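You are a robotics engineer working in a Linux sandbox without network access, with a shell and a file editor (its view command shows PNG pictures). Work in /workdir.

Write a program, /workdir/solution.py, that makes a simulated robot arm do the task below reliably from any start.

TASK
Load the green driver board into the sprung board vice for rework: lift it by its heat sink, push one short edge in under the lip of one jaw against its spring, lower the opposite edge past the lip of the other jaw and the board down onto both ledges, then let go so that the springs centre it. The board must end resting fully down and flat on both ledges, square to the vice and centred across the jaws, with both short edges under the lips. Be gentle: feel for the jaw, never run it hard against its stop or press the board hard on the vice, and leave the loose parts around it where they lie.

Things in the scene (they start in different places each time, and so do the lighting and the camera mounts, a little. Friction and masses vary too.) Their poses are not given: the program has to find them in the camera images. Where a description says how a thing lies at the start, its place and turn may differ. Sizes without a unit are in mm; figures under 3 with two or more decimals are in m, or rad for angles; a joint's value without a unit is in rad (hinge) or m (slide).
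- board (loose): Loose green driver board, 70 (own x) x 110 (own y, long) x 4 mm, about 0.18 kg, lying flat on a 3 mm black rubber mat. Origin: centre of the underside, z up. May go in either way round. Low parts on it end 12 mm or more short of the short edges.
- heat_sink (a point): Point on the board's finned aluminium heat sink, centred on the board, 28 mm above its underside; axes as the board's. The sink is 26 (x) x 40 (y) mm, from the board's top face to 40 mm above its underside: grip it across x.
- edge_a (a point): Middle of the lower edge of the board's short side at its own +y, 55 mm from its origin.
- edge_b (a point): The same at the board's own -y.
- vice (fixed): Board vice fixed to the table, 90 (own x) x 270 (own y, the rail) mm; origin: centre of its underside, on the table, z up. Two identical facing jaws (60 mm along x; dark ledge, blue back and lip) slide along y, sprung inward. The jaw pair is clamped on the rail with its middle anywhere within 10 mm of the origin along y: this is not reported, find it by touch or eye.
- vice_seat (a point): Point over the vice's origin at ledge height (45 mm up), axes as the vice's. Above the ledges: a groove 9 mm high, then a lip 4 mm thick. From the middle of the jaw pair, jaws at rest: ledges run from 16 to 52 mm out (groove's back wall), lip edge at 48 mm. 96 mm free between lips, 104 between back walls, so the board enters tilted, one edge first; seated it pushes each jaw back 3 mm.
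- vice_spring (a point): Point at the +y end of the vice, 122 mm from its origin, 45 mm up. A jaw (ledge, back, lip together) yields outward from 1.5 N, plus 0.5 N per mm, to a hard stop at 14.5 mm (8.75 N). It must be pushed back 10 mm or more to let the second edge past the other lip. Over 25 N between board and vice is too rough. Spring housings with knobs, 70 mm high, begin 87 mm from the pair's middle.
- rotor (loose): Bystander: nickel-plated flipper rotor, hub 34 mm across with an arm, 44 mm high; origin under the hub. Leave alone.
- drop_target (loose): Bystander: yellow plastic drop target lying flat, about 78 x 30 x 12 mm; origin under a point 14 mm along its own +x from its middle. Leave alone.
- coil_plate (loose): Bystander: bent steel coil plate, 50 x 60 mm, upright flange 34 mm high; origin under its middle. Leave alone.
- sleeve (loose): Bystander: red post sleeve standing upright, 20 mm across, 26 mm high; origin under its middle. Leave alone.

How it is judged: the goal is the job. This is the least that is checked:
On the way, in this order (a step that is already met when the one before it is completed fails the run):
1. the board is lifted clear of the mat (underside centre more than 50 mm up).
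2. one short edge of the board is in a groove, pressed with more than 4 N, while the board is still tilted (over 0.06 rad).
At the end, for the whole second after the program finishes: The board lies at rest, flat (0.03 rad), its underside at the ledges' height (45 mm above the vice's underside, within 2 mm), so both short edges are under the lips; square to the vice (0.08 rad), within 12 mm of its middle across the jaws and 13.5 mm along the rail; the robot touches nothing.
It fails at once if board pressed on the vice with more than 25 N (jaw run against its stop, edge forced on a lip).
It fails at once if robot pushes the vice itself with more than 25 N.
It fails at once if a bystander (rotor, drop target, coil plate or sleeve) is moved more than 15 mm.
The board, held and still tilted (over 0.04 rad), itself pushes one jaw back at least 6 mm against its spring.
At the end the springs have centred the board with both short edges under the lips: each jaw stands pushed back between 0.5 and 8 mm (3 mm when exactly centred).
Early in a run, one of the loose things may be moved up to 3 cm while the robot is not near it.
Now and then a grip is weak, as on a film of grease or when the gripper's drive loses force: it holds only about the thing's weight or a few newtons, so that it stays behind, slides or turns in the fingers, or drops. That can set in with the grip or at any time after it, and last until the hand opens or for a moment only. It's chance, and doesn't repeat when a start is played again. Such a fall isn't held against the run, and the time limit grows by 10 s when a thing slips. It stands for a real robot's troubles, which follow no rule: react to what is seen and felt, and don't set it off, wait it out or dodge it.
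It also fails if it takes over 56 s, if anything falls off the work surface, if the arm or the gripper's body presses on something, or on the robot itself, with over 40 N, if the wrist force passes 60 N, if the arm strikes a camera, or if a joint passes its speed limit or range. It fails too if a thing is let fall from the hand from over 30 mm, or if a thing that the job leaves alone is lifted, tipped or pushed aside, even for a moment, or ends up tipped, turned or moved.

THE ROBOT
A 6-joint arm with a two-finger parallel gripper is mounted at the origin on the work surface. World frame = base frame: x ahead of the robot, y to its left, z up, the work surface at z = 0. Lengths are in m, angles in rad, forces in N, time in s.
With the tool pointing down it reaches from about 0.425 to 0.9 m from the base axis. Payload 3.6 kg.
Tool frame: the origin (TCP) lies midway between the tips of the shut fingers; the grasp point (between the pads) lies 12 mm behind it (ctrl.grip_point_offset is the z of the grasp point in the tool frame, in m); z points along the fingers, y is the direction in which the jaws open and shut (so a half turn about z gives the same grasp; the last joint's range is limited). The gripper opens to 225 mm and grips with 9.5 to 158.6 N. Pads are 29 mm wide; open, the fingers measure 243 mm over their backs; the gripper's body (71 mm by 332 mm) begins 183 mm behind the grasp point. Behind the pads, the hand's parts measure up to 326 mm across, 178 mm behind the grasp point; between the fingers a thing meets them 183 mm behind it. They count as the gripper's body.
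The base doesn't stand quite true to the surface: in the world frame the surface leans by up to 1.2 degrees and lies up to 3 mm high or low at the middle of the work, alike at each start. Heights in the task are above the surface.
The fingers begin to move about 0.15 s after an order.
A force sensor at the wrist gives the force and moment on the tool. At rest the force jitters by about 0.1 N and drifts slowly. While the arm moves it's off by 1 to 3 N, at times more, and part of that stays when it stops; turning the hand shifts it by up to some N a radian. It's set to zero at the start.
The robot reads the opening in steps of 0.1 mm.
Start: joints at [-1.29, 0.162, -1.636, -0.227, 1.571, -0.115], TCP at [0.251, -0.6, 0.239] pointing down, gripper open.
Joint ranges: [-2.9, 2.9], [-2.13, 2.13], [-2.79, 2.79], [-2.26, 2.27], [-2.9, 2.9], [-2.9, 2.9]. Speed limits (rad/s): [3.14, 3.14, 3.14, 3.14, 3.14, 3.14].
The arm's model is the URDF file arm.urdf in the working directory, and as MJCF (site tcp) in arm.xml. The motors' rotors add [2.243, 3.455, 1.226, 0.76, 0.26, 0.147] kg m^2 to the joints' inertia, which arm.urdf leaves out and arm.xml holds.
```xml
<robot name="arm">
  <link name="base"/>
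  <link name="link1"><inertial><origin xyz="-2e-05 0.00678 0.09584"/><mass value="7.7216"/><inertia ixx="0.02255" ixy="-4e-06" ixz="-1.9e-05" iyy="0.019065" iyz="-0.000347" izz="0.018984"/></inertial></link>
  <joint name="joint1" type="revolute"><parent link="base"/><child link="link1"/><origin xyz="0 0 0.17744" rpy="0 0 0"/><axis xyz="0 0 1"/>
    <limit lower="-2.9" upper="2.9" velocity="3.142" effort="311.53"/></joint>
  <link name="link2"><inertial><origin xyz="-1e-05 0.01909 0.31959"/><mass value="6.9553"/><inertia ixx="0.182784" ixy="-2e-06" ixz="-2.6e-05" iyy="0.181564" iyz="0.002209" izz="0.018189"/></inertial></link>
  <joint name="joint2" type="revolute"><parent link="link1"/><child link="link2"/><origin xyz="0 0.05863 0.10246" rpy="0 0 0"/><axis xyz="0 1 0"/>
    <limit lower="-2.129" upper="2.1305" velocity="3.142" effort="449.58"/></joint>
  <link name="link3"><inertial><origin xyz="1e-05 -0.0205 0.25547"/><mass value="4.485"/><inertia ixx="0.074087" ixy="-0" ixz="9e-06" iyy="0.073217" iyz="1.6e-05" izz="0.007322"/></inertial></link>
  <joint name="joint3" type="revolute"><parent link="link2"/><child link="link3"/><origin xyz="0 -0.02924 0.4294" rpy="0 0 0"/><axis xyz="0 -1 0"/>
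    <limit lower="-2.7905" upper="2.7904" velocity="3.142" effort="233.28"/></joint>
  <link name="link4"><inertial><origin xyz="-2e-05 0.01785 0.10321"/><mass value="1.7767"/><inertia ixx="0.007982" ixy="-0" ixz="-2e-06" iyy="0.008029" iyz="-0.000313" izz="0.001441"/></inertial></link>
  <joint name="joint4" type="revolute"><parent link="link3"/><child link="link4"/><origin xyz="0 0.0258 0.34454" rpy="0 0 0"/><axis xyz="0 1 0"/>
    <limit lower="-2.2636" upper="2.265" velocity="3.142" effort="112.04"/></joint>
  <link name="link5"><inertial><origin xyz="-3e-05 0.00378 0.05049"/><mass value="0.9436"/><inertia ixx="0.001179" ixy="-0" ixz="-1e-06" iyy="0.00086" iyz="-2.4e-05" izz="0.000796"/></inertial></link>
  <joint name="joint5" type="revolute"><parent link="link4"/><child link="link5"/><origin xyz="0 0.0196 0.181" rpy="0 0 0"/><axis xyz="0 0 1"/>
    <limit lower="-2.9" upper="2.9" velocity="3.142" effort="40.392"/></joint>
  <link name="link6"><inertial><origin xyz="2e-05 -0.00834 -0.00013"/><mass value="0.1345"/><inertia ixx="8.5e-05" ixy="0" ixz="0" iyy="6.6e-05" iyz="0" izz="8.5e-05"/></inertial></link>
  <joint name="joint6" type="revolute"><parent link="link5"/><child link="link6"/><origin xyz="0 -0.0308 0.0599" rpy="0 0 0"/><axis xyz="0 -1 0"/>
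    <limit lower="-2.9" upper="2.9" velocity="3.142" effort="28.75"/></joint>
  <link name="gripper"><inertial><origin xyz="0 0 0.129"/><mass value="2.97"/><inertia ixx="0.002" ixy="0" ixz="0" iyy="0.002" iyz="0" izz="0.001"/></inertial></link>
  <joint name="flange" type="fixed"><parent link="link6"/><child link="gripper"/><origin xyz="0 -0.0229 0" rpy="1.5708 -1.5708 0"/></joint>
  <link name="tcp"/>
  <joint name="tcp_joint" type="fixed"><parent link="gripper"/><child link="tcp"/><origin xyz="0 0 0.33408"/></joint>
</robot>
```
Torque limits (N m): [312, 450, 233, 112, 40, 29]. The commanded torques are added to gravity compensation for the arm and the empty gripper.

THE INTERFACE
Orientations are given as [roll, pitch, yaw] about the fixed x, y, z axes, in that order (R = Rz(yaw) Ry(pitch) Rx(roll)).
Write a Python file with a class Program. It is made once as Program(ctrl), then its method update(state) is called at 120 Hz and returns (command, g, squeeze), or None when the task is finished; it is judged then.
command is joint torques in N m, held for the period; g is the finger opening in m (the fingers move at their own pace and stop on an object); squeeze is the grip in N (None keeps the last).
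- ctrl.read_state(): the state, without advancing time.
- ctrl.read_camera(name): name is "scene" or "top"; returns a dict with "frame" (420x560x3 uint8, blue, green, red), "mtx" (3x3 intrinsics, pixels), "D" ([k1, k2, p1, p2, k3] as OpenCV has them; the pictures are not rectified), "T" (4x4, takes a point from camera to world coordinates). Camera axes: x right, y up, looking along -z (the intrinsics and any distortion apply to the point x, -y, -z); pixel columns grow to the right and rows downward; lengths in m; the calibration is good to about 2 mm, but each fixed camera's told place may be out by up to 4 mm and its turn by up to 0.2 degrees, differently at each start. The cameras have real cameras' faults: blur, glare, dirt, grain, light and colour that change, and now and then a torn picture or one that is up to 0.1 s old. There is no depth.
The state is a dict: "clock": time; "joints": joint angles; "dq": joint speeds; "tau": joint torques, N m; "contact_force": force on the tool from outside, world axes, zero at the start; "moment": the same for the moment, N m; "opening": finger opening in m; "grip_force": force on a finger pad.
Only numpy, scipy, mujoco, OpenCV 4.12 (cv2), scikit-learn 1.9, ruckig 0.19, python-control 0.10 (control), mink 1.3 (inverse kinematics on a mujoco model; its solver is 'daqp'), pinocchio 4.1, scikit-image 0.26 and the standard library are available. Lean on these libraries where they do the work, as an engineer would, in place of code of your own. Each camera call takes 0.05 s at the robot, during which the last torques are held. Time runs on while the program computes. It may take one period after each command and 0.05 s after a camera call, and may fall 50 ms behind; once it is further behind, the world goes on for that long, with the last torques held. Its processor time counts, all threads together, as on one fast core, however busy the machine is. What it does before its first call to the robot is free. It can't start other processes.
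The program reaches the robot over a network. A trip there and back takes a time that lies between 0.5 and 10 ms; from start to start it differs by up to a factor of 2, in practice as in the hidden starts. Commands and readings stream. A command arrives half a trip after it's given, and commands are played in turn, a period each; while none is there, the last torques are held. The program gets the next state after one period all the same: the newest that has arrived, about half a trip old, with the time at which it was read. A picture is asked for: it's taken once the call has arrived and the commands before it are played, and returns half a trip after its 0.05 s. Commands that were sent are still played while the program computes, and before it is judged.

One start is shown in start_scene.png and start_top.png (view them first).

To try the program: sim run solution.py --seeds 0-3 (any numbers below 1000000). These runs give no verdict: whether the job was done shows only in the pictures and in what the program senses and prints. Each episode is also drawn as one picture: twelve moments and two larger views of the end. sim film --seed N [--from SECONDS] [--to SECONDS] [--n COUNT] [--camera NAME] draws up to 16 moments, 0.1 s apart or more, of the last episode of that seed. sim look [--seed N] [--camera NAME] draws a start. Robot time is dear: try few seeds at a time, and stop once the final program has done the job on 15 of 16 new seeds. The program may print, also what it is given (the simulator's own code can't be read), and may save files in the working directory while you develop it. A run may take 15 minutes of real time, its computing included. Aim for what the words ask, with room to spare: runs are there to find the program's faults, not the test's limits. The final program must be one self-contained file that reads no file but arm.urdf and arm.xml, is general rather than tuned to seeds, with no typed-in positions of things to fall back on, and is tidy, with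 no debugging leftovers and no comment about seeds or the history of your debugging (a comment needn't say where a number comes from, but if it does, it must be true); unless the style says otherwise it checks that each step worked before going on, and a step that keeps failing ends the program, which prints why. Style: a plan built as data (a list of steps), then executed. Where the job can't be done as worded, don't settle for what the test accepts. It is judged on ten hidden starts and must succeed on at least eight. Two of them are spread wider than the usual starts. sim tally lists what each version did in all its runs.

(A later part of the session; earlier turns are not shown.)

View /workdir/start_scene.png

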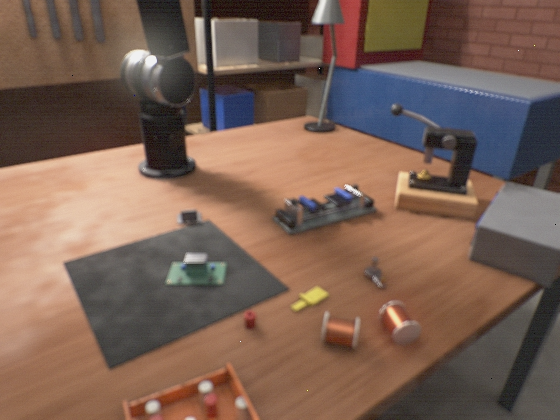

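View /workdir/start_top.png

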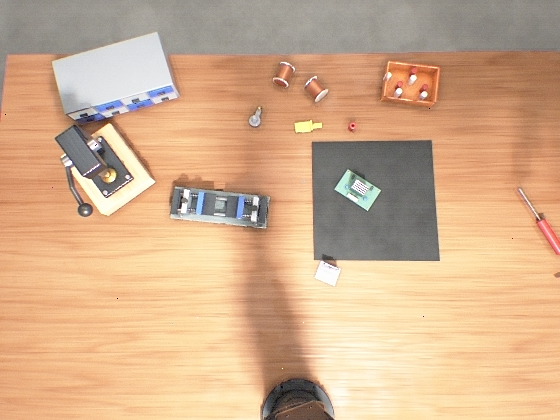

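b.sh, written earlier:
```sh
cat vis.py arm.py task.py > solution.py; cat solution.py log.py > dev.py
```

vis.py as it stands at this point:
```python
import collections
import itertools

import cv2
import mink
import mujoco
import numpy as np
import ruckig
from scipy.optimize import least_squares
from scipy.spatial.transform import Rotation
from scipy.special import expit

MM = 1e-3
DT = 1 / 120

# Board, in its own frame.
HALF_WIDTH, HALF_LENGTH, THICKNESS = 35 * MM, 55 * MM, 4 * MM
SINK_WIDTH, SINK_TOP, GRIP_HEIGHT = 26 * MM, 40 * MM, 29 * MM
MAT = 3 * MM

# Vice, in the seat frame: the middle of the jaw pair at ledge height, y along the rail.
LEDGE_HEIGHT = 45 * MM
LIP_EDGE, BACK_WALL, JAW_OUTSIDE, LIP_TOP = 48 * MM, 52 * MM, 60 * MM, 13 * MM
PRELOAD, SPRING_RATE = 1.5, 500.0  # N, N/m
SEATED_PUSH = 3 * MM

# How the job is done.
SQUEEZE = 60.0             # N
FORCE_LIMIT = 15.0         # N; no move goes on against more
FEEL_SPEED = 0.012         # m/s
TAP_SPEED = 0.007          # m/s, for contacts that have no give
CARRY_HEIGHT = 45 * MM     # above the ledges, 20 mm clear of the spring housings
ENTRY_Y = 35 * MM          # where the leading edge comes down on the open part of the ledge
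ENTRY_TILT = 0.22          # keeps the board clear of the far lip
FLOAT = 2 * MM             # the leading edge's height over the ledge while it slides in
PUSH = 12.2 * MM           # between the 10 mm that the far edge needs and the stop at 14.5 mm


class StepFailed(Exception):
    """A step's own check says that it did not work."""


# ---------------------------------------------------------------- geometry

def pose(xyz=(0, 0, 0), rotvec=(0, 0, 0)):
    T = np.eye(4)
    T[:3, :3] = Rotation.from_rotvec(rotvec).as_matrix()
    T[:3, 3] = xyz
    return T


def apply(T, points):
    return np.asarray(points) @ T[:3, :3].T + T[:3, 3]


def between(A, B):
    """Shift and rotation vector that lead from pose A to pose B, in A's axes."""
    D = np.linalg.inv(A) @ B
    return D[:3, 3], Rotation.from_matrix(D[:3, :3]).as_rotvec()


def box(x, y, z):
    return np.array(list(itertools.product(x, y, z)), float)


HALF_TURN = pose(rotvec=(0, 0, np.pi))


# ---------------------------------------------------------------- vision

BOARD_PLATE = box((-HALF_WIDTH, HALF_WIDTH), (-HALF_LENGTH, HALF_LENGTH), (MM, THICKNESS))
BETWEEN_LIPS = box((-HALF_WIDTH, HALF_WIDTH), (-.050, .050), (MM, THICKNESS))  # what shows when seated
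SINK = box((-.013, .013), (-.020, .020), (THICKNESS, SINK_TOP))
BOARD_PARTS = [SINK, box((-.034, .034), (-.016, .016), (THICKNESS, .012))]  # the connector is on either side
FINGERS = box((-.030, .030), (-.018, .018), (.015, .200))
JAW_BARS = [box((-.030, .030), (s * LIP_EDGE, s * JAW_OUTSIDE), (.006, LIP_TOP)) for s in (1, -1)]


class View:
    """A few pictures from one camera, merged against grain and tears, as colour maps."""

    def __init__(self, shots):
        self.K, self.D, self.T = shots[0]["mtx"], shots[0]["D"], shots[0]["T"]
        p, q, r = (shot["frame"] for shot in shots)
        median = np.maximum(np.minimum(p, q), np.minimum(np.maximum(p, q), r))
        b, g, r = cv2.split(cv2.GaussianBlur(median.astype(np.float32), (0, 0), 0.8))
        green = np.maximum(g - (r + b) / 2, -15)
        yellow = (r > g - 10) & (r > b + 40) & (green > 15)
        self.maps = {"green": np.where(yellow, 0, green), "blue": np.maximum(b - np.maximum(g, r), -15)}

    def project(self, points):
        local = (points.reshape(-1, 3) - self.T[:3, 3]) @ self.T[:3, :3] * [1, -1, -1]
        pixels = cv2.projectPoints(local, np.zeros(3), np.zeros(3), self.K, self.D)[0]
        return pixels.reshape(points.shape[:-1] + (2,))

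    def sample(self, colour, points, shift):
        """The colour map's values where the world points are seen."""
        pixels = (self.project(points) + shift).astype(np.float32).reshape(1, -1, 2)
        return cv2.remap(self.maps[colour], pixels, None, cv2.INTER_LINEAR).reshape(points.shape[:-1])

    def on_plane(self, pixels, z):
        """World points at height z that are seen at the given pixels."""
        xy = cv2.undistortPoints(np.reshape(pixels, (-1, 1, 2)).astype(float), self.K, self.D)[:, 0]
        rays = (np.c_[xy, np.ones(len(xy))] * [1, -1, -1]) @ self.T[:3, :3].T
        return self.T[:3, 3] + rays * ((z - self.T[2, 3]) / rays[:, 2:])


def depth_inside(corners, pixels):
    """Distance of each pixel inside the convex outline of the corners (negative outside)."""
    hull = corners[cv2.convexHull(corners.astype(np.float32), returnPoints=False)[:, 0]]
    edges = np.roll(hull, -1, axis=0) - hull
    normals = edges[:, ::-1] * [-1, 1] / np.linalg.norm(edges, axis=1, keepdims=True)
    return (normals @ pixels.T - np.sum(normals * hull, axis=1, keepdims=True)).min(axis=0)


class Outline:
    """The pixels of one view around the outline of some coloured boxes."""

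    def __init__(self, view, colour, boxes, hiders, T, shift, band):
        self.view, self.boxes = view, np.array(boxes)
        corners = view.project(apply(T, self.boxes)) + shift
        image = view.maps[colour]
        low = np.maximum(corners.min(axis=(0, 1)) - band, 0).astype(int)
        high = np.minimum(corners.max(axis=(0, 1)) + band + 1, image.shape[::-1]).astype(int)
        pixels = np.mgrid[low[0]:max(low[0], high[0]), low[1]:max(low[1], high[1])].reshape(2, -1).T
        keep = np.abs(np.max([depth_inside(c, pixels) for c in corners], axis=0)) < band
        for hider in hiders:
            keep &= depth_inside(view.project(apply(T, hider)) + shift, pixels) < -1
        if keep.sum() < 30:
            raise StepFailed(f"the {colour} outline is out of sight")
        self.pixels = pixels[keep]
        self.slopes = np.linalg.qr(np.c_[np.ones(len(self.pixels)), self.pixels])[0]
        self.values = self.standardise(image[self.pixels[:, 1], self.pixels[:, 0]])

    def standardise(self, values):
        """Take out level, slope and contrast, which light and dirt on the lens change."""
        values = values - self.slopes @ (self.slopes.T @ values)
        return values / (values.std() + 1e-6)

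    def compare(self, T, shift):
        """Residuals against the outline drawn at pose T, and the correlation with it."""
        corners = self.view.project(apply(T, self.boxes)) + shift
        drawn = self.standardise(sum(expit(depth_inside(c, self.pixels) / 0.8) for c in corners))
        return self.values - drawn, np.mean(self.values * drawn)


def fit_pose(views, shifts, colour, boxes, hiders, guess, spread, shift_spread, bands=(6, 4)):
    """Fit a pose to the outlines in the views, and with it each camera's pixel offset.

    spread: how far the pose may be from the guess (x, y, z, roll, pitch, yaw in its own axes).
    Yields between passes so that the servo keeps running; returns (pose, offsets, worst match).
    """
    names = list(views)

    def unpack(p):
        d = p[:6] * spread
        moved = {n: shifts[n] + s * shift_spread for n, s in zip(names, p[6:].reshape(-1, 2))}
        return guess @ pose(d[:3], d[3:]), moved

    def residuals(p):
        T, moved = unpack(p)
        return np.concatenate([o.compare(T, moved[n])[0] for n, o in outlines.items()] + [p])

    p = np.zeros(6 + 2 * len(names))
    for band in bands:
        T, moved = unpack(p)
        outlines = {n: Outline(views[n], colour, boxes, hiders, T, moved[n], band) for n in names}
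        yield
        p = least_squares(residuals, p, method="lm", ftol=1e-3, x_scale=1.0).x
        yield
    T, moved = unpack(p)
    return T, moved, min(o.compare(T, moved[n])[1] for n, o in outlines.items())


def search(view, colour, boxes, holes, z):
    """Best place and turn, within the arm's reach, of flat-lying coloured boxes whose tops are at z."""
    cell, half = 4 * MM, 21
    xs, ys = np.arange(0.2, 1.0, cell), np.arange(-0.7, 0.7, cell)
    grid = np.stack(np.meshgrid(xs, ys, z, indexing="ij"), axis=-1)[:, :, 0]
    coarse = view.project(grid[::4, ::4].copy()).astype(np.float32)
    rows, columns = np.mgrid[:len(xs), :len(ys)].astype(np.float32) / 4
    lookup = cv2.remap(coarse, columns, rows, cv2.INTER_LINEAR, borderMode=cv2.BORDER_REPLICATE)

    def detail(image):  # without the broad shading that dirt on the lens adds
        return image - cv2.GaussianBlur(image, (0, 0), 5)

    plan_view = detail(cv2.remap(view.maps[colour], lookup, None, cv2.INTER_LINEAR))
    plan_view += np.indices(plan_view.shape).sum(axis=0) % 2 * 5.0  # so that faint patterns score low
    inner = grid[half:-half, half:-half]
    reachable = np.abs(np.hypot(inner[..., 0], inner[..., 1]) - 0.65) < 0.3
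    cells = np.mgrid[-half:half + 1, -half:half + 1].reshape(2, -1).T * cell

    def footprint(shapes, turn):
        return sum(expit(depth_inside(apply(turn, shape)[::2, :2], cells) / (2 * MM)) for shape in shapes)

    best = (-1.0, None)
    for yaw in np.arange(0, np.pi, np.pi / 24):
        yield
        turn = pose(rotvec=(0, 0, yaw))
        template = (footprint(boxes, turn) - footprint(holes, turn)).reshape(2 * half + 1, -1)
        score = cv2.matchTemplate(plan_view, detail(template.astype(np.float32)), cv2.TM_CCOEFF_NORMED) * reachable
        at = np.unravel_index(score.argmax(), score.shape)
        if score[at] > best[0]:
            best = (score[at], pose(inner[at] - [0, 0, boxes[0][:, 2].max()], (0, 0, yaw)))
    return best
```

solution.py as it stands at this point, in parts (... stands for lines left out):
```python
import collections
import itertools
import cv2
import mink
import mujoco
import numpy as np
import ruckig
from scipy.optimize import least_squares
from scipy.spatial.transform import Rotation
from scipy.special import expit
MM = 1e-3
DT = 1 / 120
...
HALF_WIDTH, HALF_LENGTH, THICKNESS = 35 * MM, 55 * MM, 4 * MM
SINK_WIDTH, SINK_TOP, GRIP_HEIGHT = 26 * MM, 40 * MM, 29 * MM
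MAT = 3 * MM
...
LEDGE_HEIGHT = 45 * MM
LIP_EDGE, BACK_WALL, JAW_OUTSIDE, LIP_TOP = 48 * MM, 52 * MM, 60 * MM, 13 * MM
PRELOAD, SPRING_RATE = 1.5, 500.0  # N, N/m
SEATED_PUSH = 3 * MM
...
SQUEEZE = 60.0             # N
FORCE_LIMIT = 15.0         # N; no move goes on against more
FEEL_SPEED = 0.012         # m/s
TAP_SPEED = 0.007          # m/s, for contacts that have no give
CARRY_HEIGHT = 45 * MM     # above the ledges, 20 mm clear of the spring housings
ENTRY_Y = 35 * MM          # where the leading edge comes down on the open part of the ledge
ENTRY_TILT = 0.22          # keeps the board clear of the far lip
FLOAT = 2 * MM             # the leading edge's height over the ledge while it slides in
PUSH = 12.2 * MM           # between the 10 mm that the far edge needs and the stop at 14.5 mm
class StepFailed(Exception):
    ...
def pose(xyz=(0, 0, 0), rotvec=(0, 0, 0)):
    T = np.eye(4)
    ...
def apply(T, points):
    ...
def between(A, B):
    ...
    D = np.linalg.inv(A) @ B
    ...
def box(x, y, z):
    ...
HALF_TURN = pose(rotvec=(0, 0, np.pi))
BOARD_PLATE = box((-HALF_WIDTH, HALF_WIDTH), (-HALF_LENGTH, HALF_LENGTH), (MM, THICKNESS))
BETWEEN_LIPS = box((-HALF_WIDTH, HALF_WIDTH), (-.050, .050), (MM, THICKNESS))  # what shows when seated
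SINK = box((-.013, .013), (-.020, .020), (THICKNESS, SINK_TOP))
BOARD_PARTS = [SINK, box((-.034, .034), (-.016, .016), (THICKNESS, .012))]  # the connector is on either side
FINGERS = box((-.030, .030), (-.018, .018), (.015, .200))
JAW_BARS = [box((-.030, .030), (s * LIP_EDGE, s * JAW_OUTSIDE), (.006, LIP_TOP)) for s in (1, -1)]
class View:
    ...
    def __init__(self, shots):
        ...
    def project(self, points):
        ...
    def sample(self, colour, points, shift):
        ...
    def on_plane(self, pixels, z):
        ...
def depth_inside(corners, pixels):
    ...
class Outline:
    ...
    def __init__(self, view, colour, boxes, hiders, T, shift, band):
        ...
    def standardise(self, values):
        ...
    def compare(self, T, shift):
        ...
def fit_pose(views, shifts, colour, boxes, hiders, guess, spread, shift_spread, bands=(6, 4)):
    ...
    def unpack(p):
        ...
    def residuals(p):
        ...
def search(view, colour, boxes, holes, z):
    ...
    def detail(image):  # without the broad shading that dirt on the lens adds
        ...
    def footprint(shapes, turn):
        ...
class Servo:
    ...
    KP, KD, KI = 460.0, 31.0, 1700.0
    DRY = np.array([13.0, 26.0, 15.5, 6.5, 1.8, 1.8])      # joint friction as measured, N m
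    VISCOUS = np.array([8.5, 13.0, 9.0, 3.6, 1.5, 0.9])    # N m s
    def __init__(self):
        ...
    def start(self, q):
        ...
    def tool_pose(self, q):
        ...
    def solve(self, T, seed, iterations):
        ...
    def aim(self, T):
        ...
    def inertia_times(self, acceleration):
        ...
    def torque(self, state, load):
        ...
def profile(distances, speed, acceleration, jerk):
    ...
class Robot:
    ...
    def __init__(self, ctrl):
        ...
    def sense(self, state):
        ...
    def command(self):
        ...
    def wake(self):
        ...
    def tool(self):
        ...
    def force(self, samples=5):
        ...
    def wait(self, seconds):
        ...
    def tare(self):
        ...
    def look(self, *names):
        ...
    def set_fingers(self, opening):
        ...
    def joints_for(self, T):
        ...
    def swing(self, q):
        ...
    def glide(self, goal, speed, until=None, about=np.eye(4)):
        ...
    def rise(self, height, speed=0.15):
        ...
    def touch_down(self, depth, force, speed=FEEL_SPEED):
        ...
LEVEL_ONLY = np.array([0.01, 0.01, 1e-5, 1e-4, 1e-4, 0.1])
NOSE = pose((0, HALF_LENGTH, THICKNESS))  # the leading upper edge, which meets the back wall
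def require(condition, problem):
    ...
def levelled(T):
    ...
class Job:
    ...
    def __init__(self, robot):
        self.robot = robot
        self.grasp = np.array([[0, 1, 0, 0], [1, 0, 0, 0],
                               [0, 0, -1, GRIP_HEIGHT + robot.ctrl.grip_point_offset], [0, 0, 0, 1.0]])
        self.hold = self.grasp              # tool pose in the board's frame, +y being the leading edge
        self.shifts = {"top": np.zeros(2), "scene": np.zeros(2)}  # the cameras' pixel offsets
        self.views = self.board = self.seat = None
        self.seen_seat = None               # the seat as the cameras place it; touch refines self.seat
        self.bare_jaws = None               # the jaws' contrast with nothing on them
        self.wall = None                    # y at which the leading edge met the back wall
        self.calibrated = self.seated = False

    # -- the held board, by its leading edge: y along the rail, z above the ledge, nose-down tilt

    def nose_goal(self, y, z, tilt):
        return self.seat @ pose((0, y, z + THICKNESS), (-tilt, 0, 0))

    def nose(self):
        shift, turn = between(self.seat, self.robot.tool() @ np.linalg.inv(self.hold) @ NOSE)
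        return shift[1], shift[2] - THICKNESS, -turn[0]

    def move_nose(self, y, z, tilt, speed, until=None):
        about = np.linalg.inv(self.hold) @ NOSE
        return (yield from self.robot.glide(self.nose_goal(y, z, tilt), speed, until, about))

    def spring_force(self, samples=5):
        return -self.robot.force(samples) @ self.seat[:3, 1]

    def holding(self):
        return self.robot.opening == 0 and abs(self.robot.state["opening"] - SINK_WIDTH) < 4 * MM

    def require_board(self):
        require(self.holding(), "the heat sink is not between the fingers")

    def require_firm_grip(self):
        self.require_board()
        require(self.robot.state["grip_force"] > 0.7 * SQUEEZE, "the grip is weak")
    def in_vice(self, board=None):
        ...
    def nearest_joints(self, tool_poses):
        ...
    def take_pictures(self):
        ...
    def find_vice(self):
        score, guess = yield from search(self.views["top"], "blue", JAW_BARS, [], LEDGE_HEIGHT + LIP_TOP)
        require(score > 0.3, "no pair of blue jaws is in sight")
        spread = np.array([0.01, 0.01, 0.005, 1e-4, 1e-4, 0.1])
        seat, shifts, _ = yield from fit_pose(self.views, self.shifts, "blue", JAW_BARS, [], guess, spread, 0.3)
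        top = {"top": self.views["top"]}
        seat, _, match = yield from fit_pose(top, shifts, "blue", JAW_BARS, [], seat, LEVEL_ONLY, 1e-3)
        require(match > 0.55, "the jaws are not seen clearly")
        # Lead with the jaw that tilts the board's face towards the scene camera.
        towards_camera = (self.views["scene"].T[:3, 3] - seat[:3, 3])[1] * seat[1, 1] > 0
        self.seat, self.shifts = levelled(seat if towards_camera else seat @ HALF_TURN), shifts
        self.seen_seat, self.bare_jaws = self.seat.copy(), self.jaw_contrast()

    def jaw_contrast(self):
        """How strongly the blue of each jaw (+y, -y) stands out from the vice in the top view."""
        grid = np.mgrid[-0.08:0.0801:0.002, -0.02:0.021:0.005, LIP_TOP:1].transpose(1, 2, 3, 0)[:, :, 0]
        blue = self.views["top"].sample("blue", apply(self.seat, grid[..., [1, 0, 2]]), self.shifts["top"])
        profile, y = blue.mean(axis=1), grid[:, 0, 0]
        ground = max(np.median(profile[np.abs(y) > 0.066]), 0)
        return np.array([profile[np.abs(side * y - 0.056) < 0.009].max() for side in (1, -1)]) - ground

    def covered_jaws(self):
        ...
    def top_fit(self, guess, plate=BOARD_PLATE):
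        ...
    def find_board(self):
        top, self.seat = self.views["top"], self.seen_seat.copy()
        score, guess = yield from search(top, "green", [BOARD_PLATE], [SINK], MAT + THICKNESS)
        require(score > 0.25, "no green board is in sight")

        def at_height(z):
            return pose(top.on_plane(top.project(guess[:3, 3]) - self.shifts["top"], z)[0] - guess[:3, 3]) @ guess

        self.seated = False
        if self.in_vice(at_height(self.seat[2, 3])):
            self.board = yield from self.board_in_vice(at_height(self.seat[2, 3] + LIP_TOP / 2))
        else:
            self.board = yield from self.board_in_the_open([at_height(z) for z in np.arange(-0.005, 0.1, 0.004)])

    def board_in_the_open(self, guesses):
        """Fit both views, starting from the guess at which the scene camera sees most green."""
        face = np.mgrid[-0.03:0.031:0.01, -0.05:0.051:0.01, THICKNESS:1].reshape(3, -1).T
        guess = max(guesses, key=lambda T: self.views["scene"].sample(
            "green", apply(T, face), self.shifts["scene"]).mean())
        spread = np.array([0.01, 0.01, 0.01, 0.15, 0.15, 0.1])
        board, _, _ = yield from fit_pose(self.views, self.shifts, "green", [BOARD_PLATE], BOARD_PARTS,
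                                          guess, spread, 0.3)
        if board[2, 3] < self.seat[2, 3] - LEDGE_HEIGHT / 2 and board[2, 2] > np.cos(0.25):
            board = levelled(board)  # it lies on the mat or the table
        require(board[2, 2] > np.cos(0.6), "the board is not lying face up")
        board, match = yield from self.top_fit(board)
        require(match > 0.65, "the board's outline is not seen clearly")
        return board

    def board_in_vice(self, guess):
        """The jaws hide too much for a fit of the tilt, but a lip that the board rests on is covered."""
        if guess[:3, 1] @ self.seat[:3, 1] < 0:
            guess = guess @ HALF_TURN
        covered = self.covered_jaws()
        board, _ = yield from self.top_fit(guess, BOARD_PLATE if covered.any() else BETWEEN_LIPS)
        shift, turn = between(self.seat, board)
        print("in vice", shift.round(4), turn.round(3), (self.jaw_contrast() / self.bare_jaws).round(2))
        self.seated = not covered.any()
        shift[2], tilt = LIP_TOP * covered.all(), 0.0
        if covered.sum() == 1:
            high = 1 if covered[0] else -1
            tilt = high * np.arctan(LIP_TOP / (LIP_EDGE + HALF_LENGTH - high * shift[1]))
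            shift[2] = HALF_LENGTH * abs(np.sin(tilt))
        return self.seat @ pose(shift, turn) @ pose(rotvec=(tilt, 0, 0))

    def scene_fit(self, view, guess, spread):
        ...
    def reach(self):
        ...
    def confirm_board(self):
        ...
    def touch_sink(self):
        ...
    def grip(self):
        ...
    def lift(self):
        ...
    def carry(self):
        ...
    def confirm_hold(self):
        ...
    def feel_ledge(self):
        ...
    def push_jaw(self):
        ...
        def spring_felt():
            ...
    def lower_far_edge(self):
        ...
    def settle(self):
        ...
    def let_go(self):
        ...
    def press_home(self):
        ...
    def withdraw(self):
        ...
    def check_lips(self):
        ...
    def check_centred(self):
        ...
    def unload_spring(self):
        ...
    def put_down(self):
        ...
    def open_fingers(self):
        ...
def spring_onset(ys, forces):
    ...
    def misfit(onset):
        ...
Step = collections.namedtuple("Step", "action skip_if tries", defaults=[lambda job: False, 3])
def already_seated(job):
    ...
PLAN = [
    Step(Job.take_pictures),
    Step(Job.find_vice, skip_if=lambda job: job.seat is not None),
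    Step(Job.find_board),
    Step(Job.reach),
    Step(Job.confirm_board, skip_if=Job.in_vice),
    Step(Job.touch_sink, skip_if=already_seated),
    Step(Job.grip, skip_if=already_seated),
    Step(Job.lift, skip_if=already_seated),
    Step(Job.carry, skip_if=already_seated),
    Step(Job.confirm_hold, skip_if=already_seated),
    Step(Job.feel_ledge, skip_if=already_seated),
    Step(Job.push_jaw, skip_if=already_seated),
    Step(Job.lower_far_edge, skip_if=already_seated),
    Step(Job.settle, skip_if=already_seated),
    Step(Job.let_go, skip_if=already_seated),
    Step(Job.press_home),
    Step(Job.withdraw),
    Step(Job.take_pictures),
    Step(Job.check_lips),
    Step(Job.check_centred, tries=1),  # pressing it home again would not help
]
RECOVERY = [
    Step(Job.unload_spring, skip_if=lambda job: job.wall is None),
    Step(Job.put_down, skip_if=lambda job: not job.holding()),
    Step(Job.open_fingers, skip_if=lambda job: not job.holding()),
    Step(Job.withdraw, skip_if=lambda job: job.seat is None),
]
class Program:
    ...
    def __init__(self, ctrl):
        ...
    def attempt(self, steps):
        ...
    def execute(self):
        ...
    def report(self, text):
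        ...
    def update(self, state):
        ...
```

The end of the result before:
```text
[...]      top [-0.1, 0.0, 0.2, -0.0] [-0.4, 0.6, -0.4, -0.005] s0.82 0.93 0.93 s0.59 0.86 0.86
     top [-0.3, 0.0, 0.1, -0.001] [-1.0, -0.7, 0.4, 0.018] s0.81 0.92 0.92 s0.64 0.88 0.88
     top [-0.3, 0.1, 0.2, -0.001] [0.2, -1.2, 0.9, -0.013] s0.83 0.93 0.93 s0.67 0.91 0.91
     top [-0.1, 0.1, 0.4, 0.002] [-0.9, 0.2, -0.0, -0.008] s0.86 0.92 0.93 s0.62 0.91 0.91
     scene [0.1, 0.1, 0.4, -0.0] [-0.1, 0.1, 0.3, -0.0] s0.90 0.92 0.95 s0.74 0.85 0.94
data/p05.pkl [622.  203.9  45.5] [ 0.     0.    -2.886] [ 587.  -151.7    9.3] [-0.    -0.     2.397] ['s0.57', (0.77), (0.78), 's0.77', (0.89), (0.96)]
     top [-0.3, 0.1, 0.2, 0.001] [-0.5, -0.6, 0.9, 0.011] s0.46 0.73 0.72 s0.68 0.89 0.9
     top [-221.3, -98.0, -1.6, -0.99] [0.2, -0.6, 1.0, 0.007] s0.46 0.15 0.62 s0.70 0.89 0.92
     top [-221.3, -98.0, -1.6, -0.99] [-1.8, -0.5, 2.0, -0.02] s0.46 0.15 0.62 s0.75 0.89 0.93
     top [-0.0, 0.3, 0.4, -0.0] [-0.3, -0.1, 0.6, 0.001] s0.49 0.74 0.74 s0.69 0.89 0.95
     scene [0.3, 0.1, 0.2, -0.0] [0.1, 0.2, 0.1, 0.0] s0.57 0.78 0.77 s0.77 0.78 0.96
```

```bash
cd /workdir; python - <<'E'
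s=open('vis.py').read()
s=s.replace('''        self.maps = {"green": np.where(yellow, 0, green), "blue": np.maximum(b - np.maximum(g, r), -15)}
''','''        blue = np.maximum(b - np.maximum(g, r), -15)
        narrow_blue = cv2.morphologyEx(blue, cv2.MORPH_TOPHAT, np.ones((13, 13), np.uint8))
        self.maps = {"green": np.where(yellow, 0, green), "blue": narrow_blue}
''')
open('vis.py','w').write(s)
s=open('task.py').read()
s=s.replace('''        seat, shifts, _ = yield from fit_pose''','''        seat, shifts, both = yield from fit_pose''').replace("require(match > 0.55,","require(both > 0.35 and match > 0.55,")
s=s.replace("ground = max(np.median(profile[np.abs(y) > 0.066]), 0)","ground = np.median(profile[np.abs(y) > 0.066])")
a=s.index("        self.seated = False\n        if self.in_vice(at_h"); b=s.index("    def board_in_vice(")
s=s[:a]+'''        self.seated = False
        ledge = self.seat[2, 3]
        surface = ledge - LEDGE_HEIGHT
        if self.in_vice(at_height(ledge)):
            self.board = yield from self.board_in_vice(at_height(ledge + LIP_TOP / 2))
        elif np.all(np.abs(between(self.seat, at_height(ledge))[0][:2]) < [0.08, 0.18]):  # may lean on the vice
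            guesses = [at_height(z) for z in np.arange(surface, ledge + 0.04, 0.004)]
            self.board = yield from self.board_in_the_open(max(guesses, key=self.scene_greenness), 0.15)
        else:
            self.board = yield from self.board_in_the_open(at_height(surface + MAT), 1e-4)

    def scene_greenness(self, board):
        face = np.mgrid[-0.03:0.031:0.01, -0.05:0.051:0.01, THICKNESS:1].reshape(3, -1).T
        return self.views["scene"].sample("green", apply(board, face), self.shifts["scene"]).mean()

    def board_in_the_open(self, guess, tilt_spread):
        spread = np.array([0.01, 0.01, 0.01, tilt_spread, tilt_spread, 0.1])
        board, _, _ = yield from fit_pose(self.views, self.shifts, "green", [BOARD_PLATE], BOARD_PARTS,
                                          guess, spread, 0.3)
        if board[2, 3] < self.seat[2, 3] - LEDGE_HEIGHT + 0.012 and board[2, 2] > np.cos(0.25):
            board = levelled(board)  # it lies on the mat or the table
        require(board[2, 2] > np.cos(0.6), "the board is not lying face up")
        board, match = yield from self.top_fit(board)
        require(match > 0.65, "the board's outline is not seen clearly")
        return board

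'''+s[b:]
open('task.py','w').write(s)
E
sh b.sh; OMP_NUM_THREADS=1 python t2.py | sed 's/np.float64//g' | grep -E "^[0-9d]|vice|scene|-[0-9]{2}\.[0-9],"; sim run dev.py --seeds 4-9 | tee o.txt
```

```text
774469806 [538.9 144.9  50.6] [0.    0.    2.747] [ 604.4 -121.7   12.5] [ 0.    -0.     2.902] ['s0.88', (0.9), (0.95), 's0.73', (0.9), (0.95)] [40.198948 60.07381 ]
in vice [0.0014 0.0009 0.0065] [ 0.     0.    -0.005] [1.03 0.99]
in vice [0.0015 0.0009 0.0065] [ 0.     0.    -0.006] [1.03 1.  ]
in vice [0.001  0.001  0.0065] [ 0.     0.    -0.004] [1.03 0.99]
792664968 [644.9 198.8  41. ] [ 0.     0.    -2.783] [ 540.5 -295.8    7.3] [-0.    -0.     0.773] ['s0.88', (0.93), (0.93), 's0.78', (0.97), (0.98)] [55.032368 61.123432]
in vice [0.0007 0.0005 0.0065] [-0.     0.    -0.005] [1.04 0.92]
in vice [0.0007 0.0005 0.0065] [-0.     0.    -0.005] [1.04 0.91]
in vice [0.0007 0.0005 0.0065] [-0.     0.    -0.006] [1.06 0.96]
794485914 [593.9 144.   44.9] [ 0.     0.    -2.768] [ 458.2 -175.8    8.7] [-0.    -0.     1.508] ['s0.88', (0.94), (0.94), 's0.74', (0.96), (0.96)] [62.80934  60.989395]
in vice [-0.0007  0.0005  0.0065] [0.    0.    0.007] [0.98 1.05]
in vice [-0.0007  0.0005  0.0065] [0.    0.    0.007] [1.01 1.06]
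in vice [-0.0007  0.0006  0.0065] [0.    0.    0.007] [0.99 1.05]
805725175 [460.1 131.4  50.7] [0.    0.    2.983] [ 627.  -172.7   14.3] [-0.    -0.     0.971] ['s0.93', (0.93), (0.97), 's0.73', (0.94), (0.94)] [70.739075 77.4772  ]
in vice [-0.0017 -0.0086  0.0065] [ 0.     0.    -0.008] [1.09 0.03]
in vice [-0.0006  0.0002  0.0065] [0.    0.    0.007] [1.03 0.97]
data/p00.pkl [538.9 144.7  50.8] [0.    0.    2.747] [ 604.4 -121.8   13. ] [ 0.    -0.     2.902] ['s0.88', (0.9), (0.95), 's0.73', (0.89), (0.95)]
     scene [0.0, 0.1, 0.5, -0.0] [0.2, -0.1, 1.0, 0.0] s0.88 0.89 0.95 s0.73 0.72 0.95
data/p01.pkl [644.9 198.8  41.1] [ 0.     0.    -2.783] [ 540.5 -295.8    7.3] [-0.    -0.     0.772] ['s0.88', (0.93), (0.93), 's0.78', (0.97), (0.98)]
     scene [-0.0, 0.0, -0.1, -0.0] [-0.1, -0.1, -0.2, -0.0] s0.88 0.93 0.93 s0.78 0.89 0.98
data/p02.pkl [569.7 175.2  47.1] [0.    0.    3.134] [ 621.2 -218.9    9.3] [-0.    -0.     1.847] ['s0.90', (0.9), (0.96), 's0.72', (0.95), (0.97)]
     scene [0.2, 0.2, 0.4, -0.0] [0.0, 0.3, 0.7, 0.0] s0.90 0.87 0.96 s0.72 0.75 0.97
data/p03.pkl [594.2 144.1  45. ] [ 0.     0.    -2.766] [ 458.2 -175.8    8.7] [-0.    -0.     1.507] ['s0.88', (0.94), (0.94), 's0.74', (0.95), (0.96)]
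     scene [0.4, 0.0, 0.0, -0.002] [0.0, 0.1, 0.8, 0.0] s0.88 0.93 0.94 s0.74 0.87 0.96
data/p04.pkl [460.1 131.6  50.5] [0.   0.   2.98] [ 626.6 -172.4   14.1] [-0.     0.     0.995] ['s0.92', (0.93), (0.96), 's0.74', (0.94), (0.94)]
     scene [0.1, 0.2, 0.5, -0.0] [-0.2, -0.0, -0.1, -0.0] s0.92 0.93 0.96 s0.74 0.93 0.94
data/p05.pkl [621.4 203.9  45.4] [ 0.     0.    -2.892] [ 587.  -151.5   10. ] [-0.    -0.     2.397] ['s0.79', (0.89), (0.9), 's0.77', (0.88), (0.96)]
     scene [0.1, 0.1, 0.0, -0.0] [0.1, 0.2, 0.4, 0.0] s0.79 0.89 0.9 s0.77 0.78 0.96
seed 4: ran (24.67 s, 0.06 s of it while the program computed)
  peaks (forces smoothed over 0.04 s; joint_speed as a share of its limit): {'wrist_N': 11.17, 'joint_speed': 0.55}
  printed:
    sink 0.001
    hold [ 0.     -0.0006  0.0065] [0.002 0.    0.   ] 0.92
    ledge -0.0031
    wall 0.0567 1.78 0.0052
    spring 7.36
    far True [ 0.069   0.0022 -0.0092] [-1.8  7.4  6. ]
    settle [0.0607 0.0014 0.0075] [-1.7  1.  11.2]
    press True -0.0008
    inspect [ 0.0026 -0.0007 -0.    ] [0.    0.    0.007] 0.91 [1.   0.89]
    23.3 s: the board is seated in the vice
    data/r97584110.pkl [1.02 1.08 1.07 1.05 1.03 1.02]
seed 5: ran (24.27 s, 0.08 s of it while the program computed)
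  peaks (forces smoothed over 0.04 s; joint_speed as a share of its limit): {'wrist_N': 11.61, 'joint_speed': 0.61}
  printed:
    sink -0.0012
    hold [0.     0.0046 0.0026] [0.003 0.    0.   ] 0.85
    ledge 0.0007
    wall 0.0495 1.8 0.0048
    spring 7.25
    far True [ 0.0616  0.0023 -0.0167] [-3.6  6.9  5.5]
    settle [0.0525 0.0005 0.0016] [0.4 0.1 5. ]
    press True -0.0005
    inspect [-0.0012 -0.0005 -0.    ] [0.    0.    0.011] 0.97 [1.09 0.63]
    22.9 s: the board is seated in the vice
    data/r97088314.pkl [1.02 1.09 1.07 1.01 1.02 1.02]
seed 6: ran (24.65 s, 0.08 s of it while the program computed)
  peaks (forces smoothed over 0.04 s; joint_speed as a share of its limit): {'wrist_N': 11.54, 'joint_speed': 0.59}
  printed:
    sink -0.0028
    hold [0.     0.0097 0.0061] [0.012 0.    0.   ] 0.91
    ledge 0.0003
    wall 0.0515 1.78 0.0046
    spring 7.35
    far True [ 0.0638  0.0022 -0.0137] [-4.8  5.8  5.2]
    settle [0.0549 0.0007 0.0037] [0.9 0.2 4. ]
    press True -0.0007
    inspect [-0.0001 -0.0001 -0.    ] [ 0.     0.    -0.003] 0.91 [1.04 0.99]
    23.3 s: the board is seated in the vice
    data/r97672906.pkl [1.   1.09 1.07 1.01 1.01 1.01]
seed 7: ran (25.04 s, 0.09 s of it while the program computed)
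  peaks (forces smoothed over 0.04 s; joint_speed as a share of its limit): {'wrist_N': 10.83, 'joint_speed': 0.54}
  printed:
    sink -0.0047
    hold [ 0.      0.0003 -0.004 ] [-0.014  0.    -0.   ] 0.94
    ledge 0.0029
    wall 0.0501 1.64 0.005
    spring 7.41
    far True [ 0.0615  0.0025 -0.0387] [0.7 6.6 5.5]
    settle [ 0.0533  0.0008 -0.0208] [ 0.8 -0.2  3.1]
    press True -0.0009
    inspect [-0.0025 -0.0017 -0.    ] [0.   0.   0.01] 0.88 [1.05 0.93]
    23.6 s: the board is seated in the vice
    data/r100865617.pkl [0.99 1.08 1.05 1.05 0.96 1.03]
seed 8: ran (24.27 s, 0.14 s of it while the program computed)
  peaks (forces smoothed over 0.04 s; joint_speed as a share of its limit): {'wrist_N': 10.94, 'joint_speed': 0.54}
  printed:
    sink 0.0021
    hold [ 0.      0.0009 -0.0003] [0.014 0.    0.   ] 0.94
    ledge 0.0022
    wall 0.0519 1.88 0.0046
    spring 7.51
    far True [ 0.064   0.0022 -0.0164] [-3.7  6.1  5.1]
    settle [0.055  0.0008 0.0018] [0.2 0.4 3.7]
    press True -0.0009
    inspect [-0.0011 -0.0006 -0.    ] [0.    0.    0.005] 0.85 [0.99 0.85]
    22.9 s: the board is seated in the vice
    data/r131911343.pkl [0.99 1.08 1.06 1.05 1.01 1.02]
seed 9: ran (24.69 s)
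  peaks (forces smoothed over 0.04 s; joint_speed as a share of its limit): {'wrist_N': 10.39, 'joint_speed': 0.54}
  printed:
    sink -0.0047
    hold [ 0.      0.0031 -0.0007] [0.009 0.    0.   ] 0.9
    ledge 0.0038
    wall 0.0514 1.7 0.0048
    spring 7.53
    far True [ 0.0628  0.0026 -0.0271] [0.2 6.  5.3]
    settle [ 0.0547  0.0008 -0.0092] [ 0.2 -0.5  3.3]
    press True -0.0007
    inspect [-0.0027 -0.0001 -0.    ] [-0.    -0.    -0.019] 0.95 [1.   0.57]
    23.4 s: the board is seated in the vice
    data/r134038877.pkl [1.   1.08 1.07 1.05 0.97 1.02]
seed 4 drawn, picture: /workdir/pics/film_19_4.png
seed 5 drawn, picture: /workdir/pics/film_19_5.png
seed 6 drawn, picture: /workdir/pics/film_19_6.png
seed 7 drawn, picture: /workdir/pics/film_19_7.png
seed 8 drawn, picture: /workdir/pics/film_19_8.png
seed 9 drawn, picture: /workdir/pics/film_19_9.png
6 run
```

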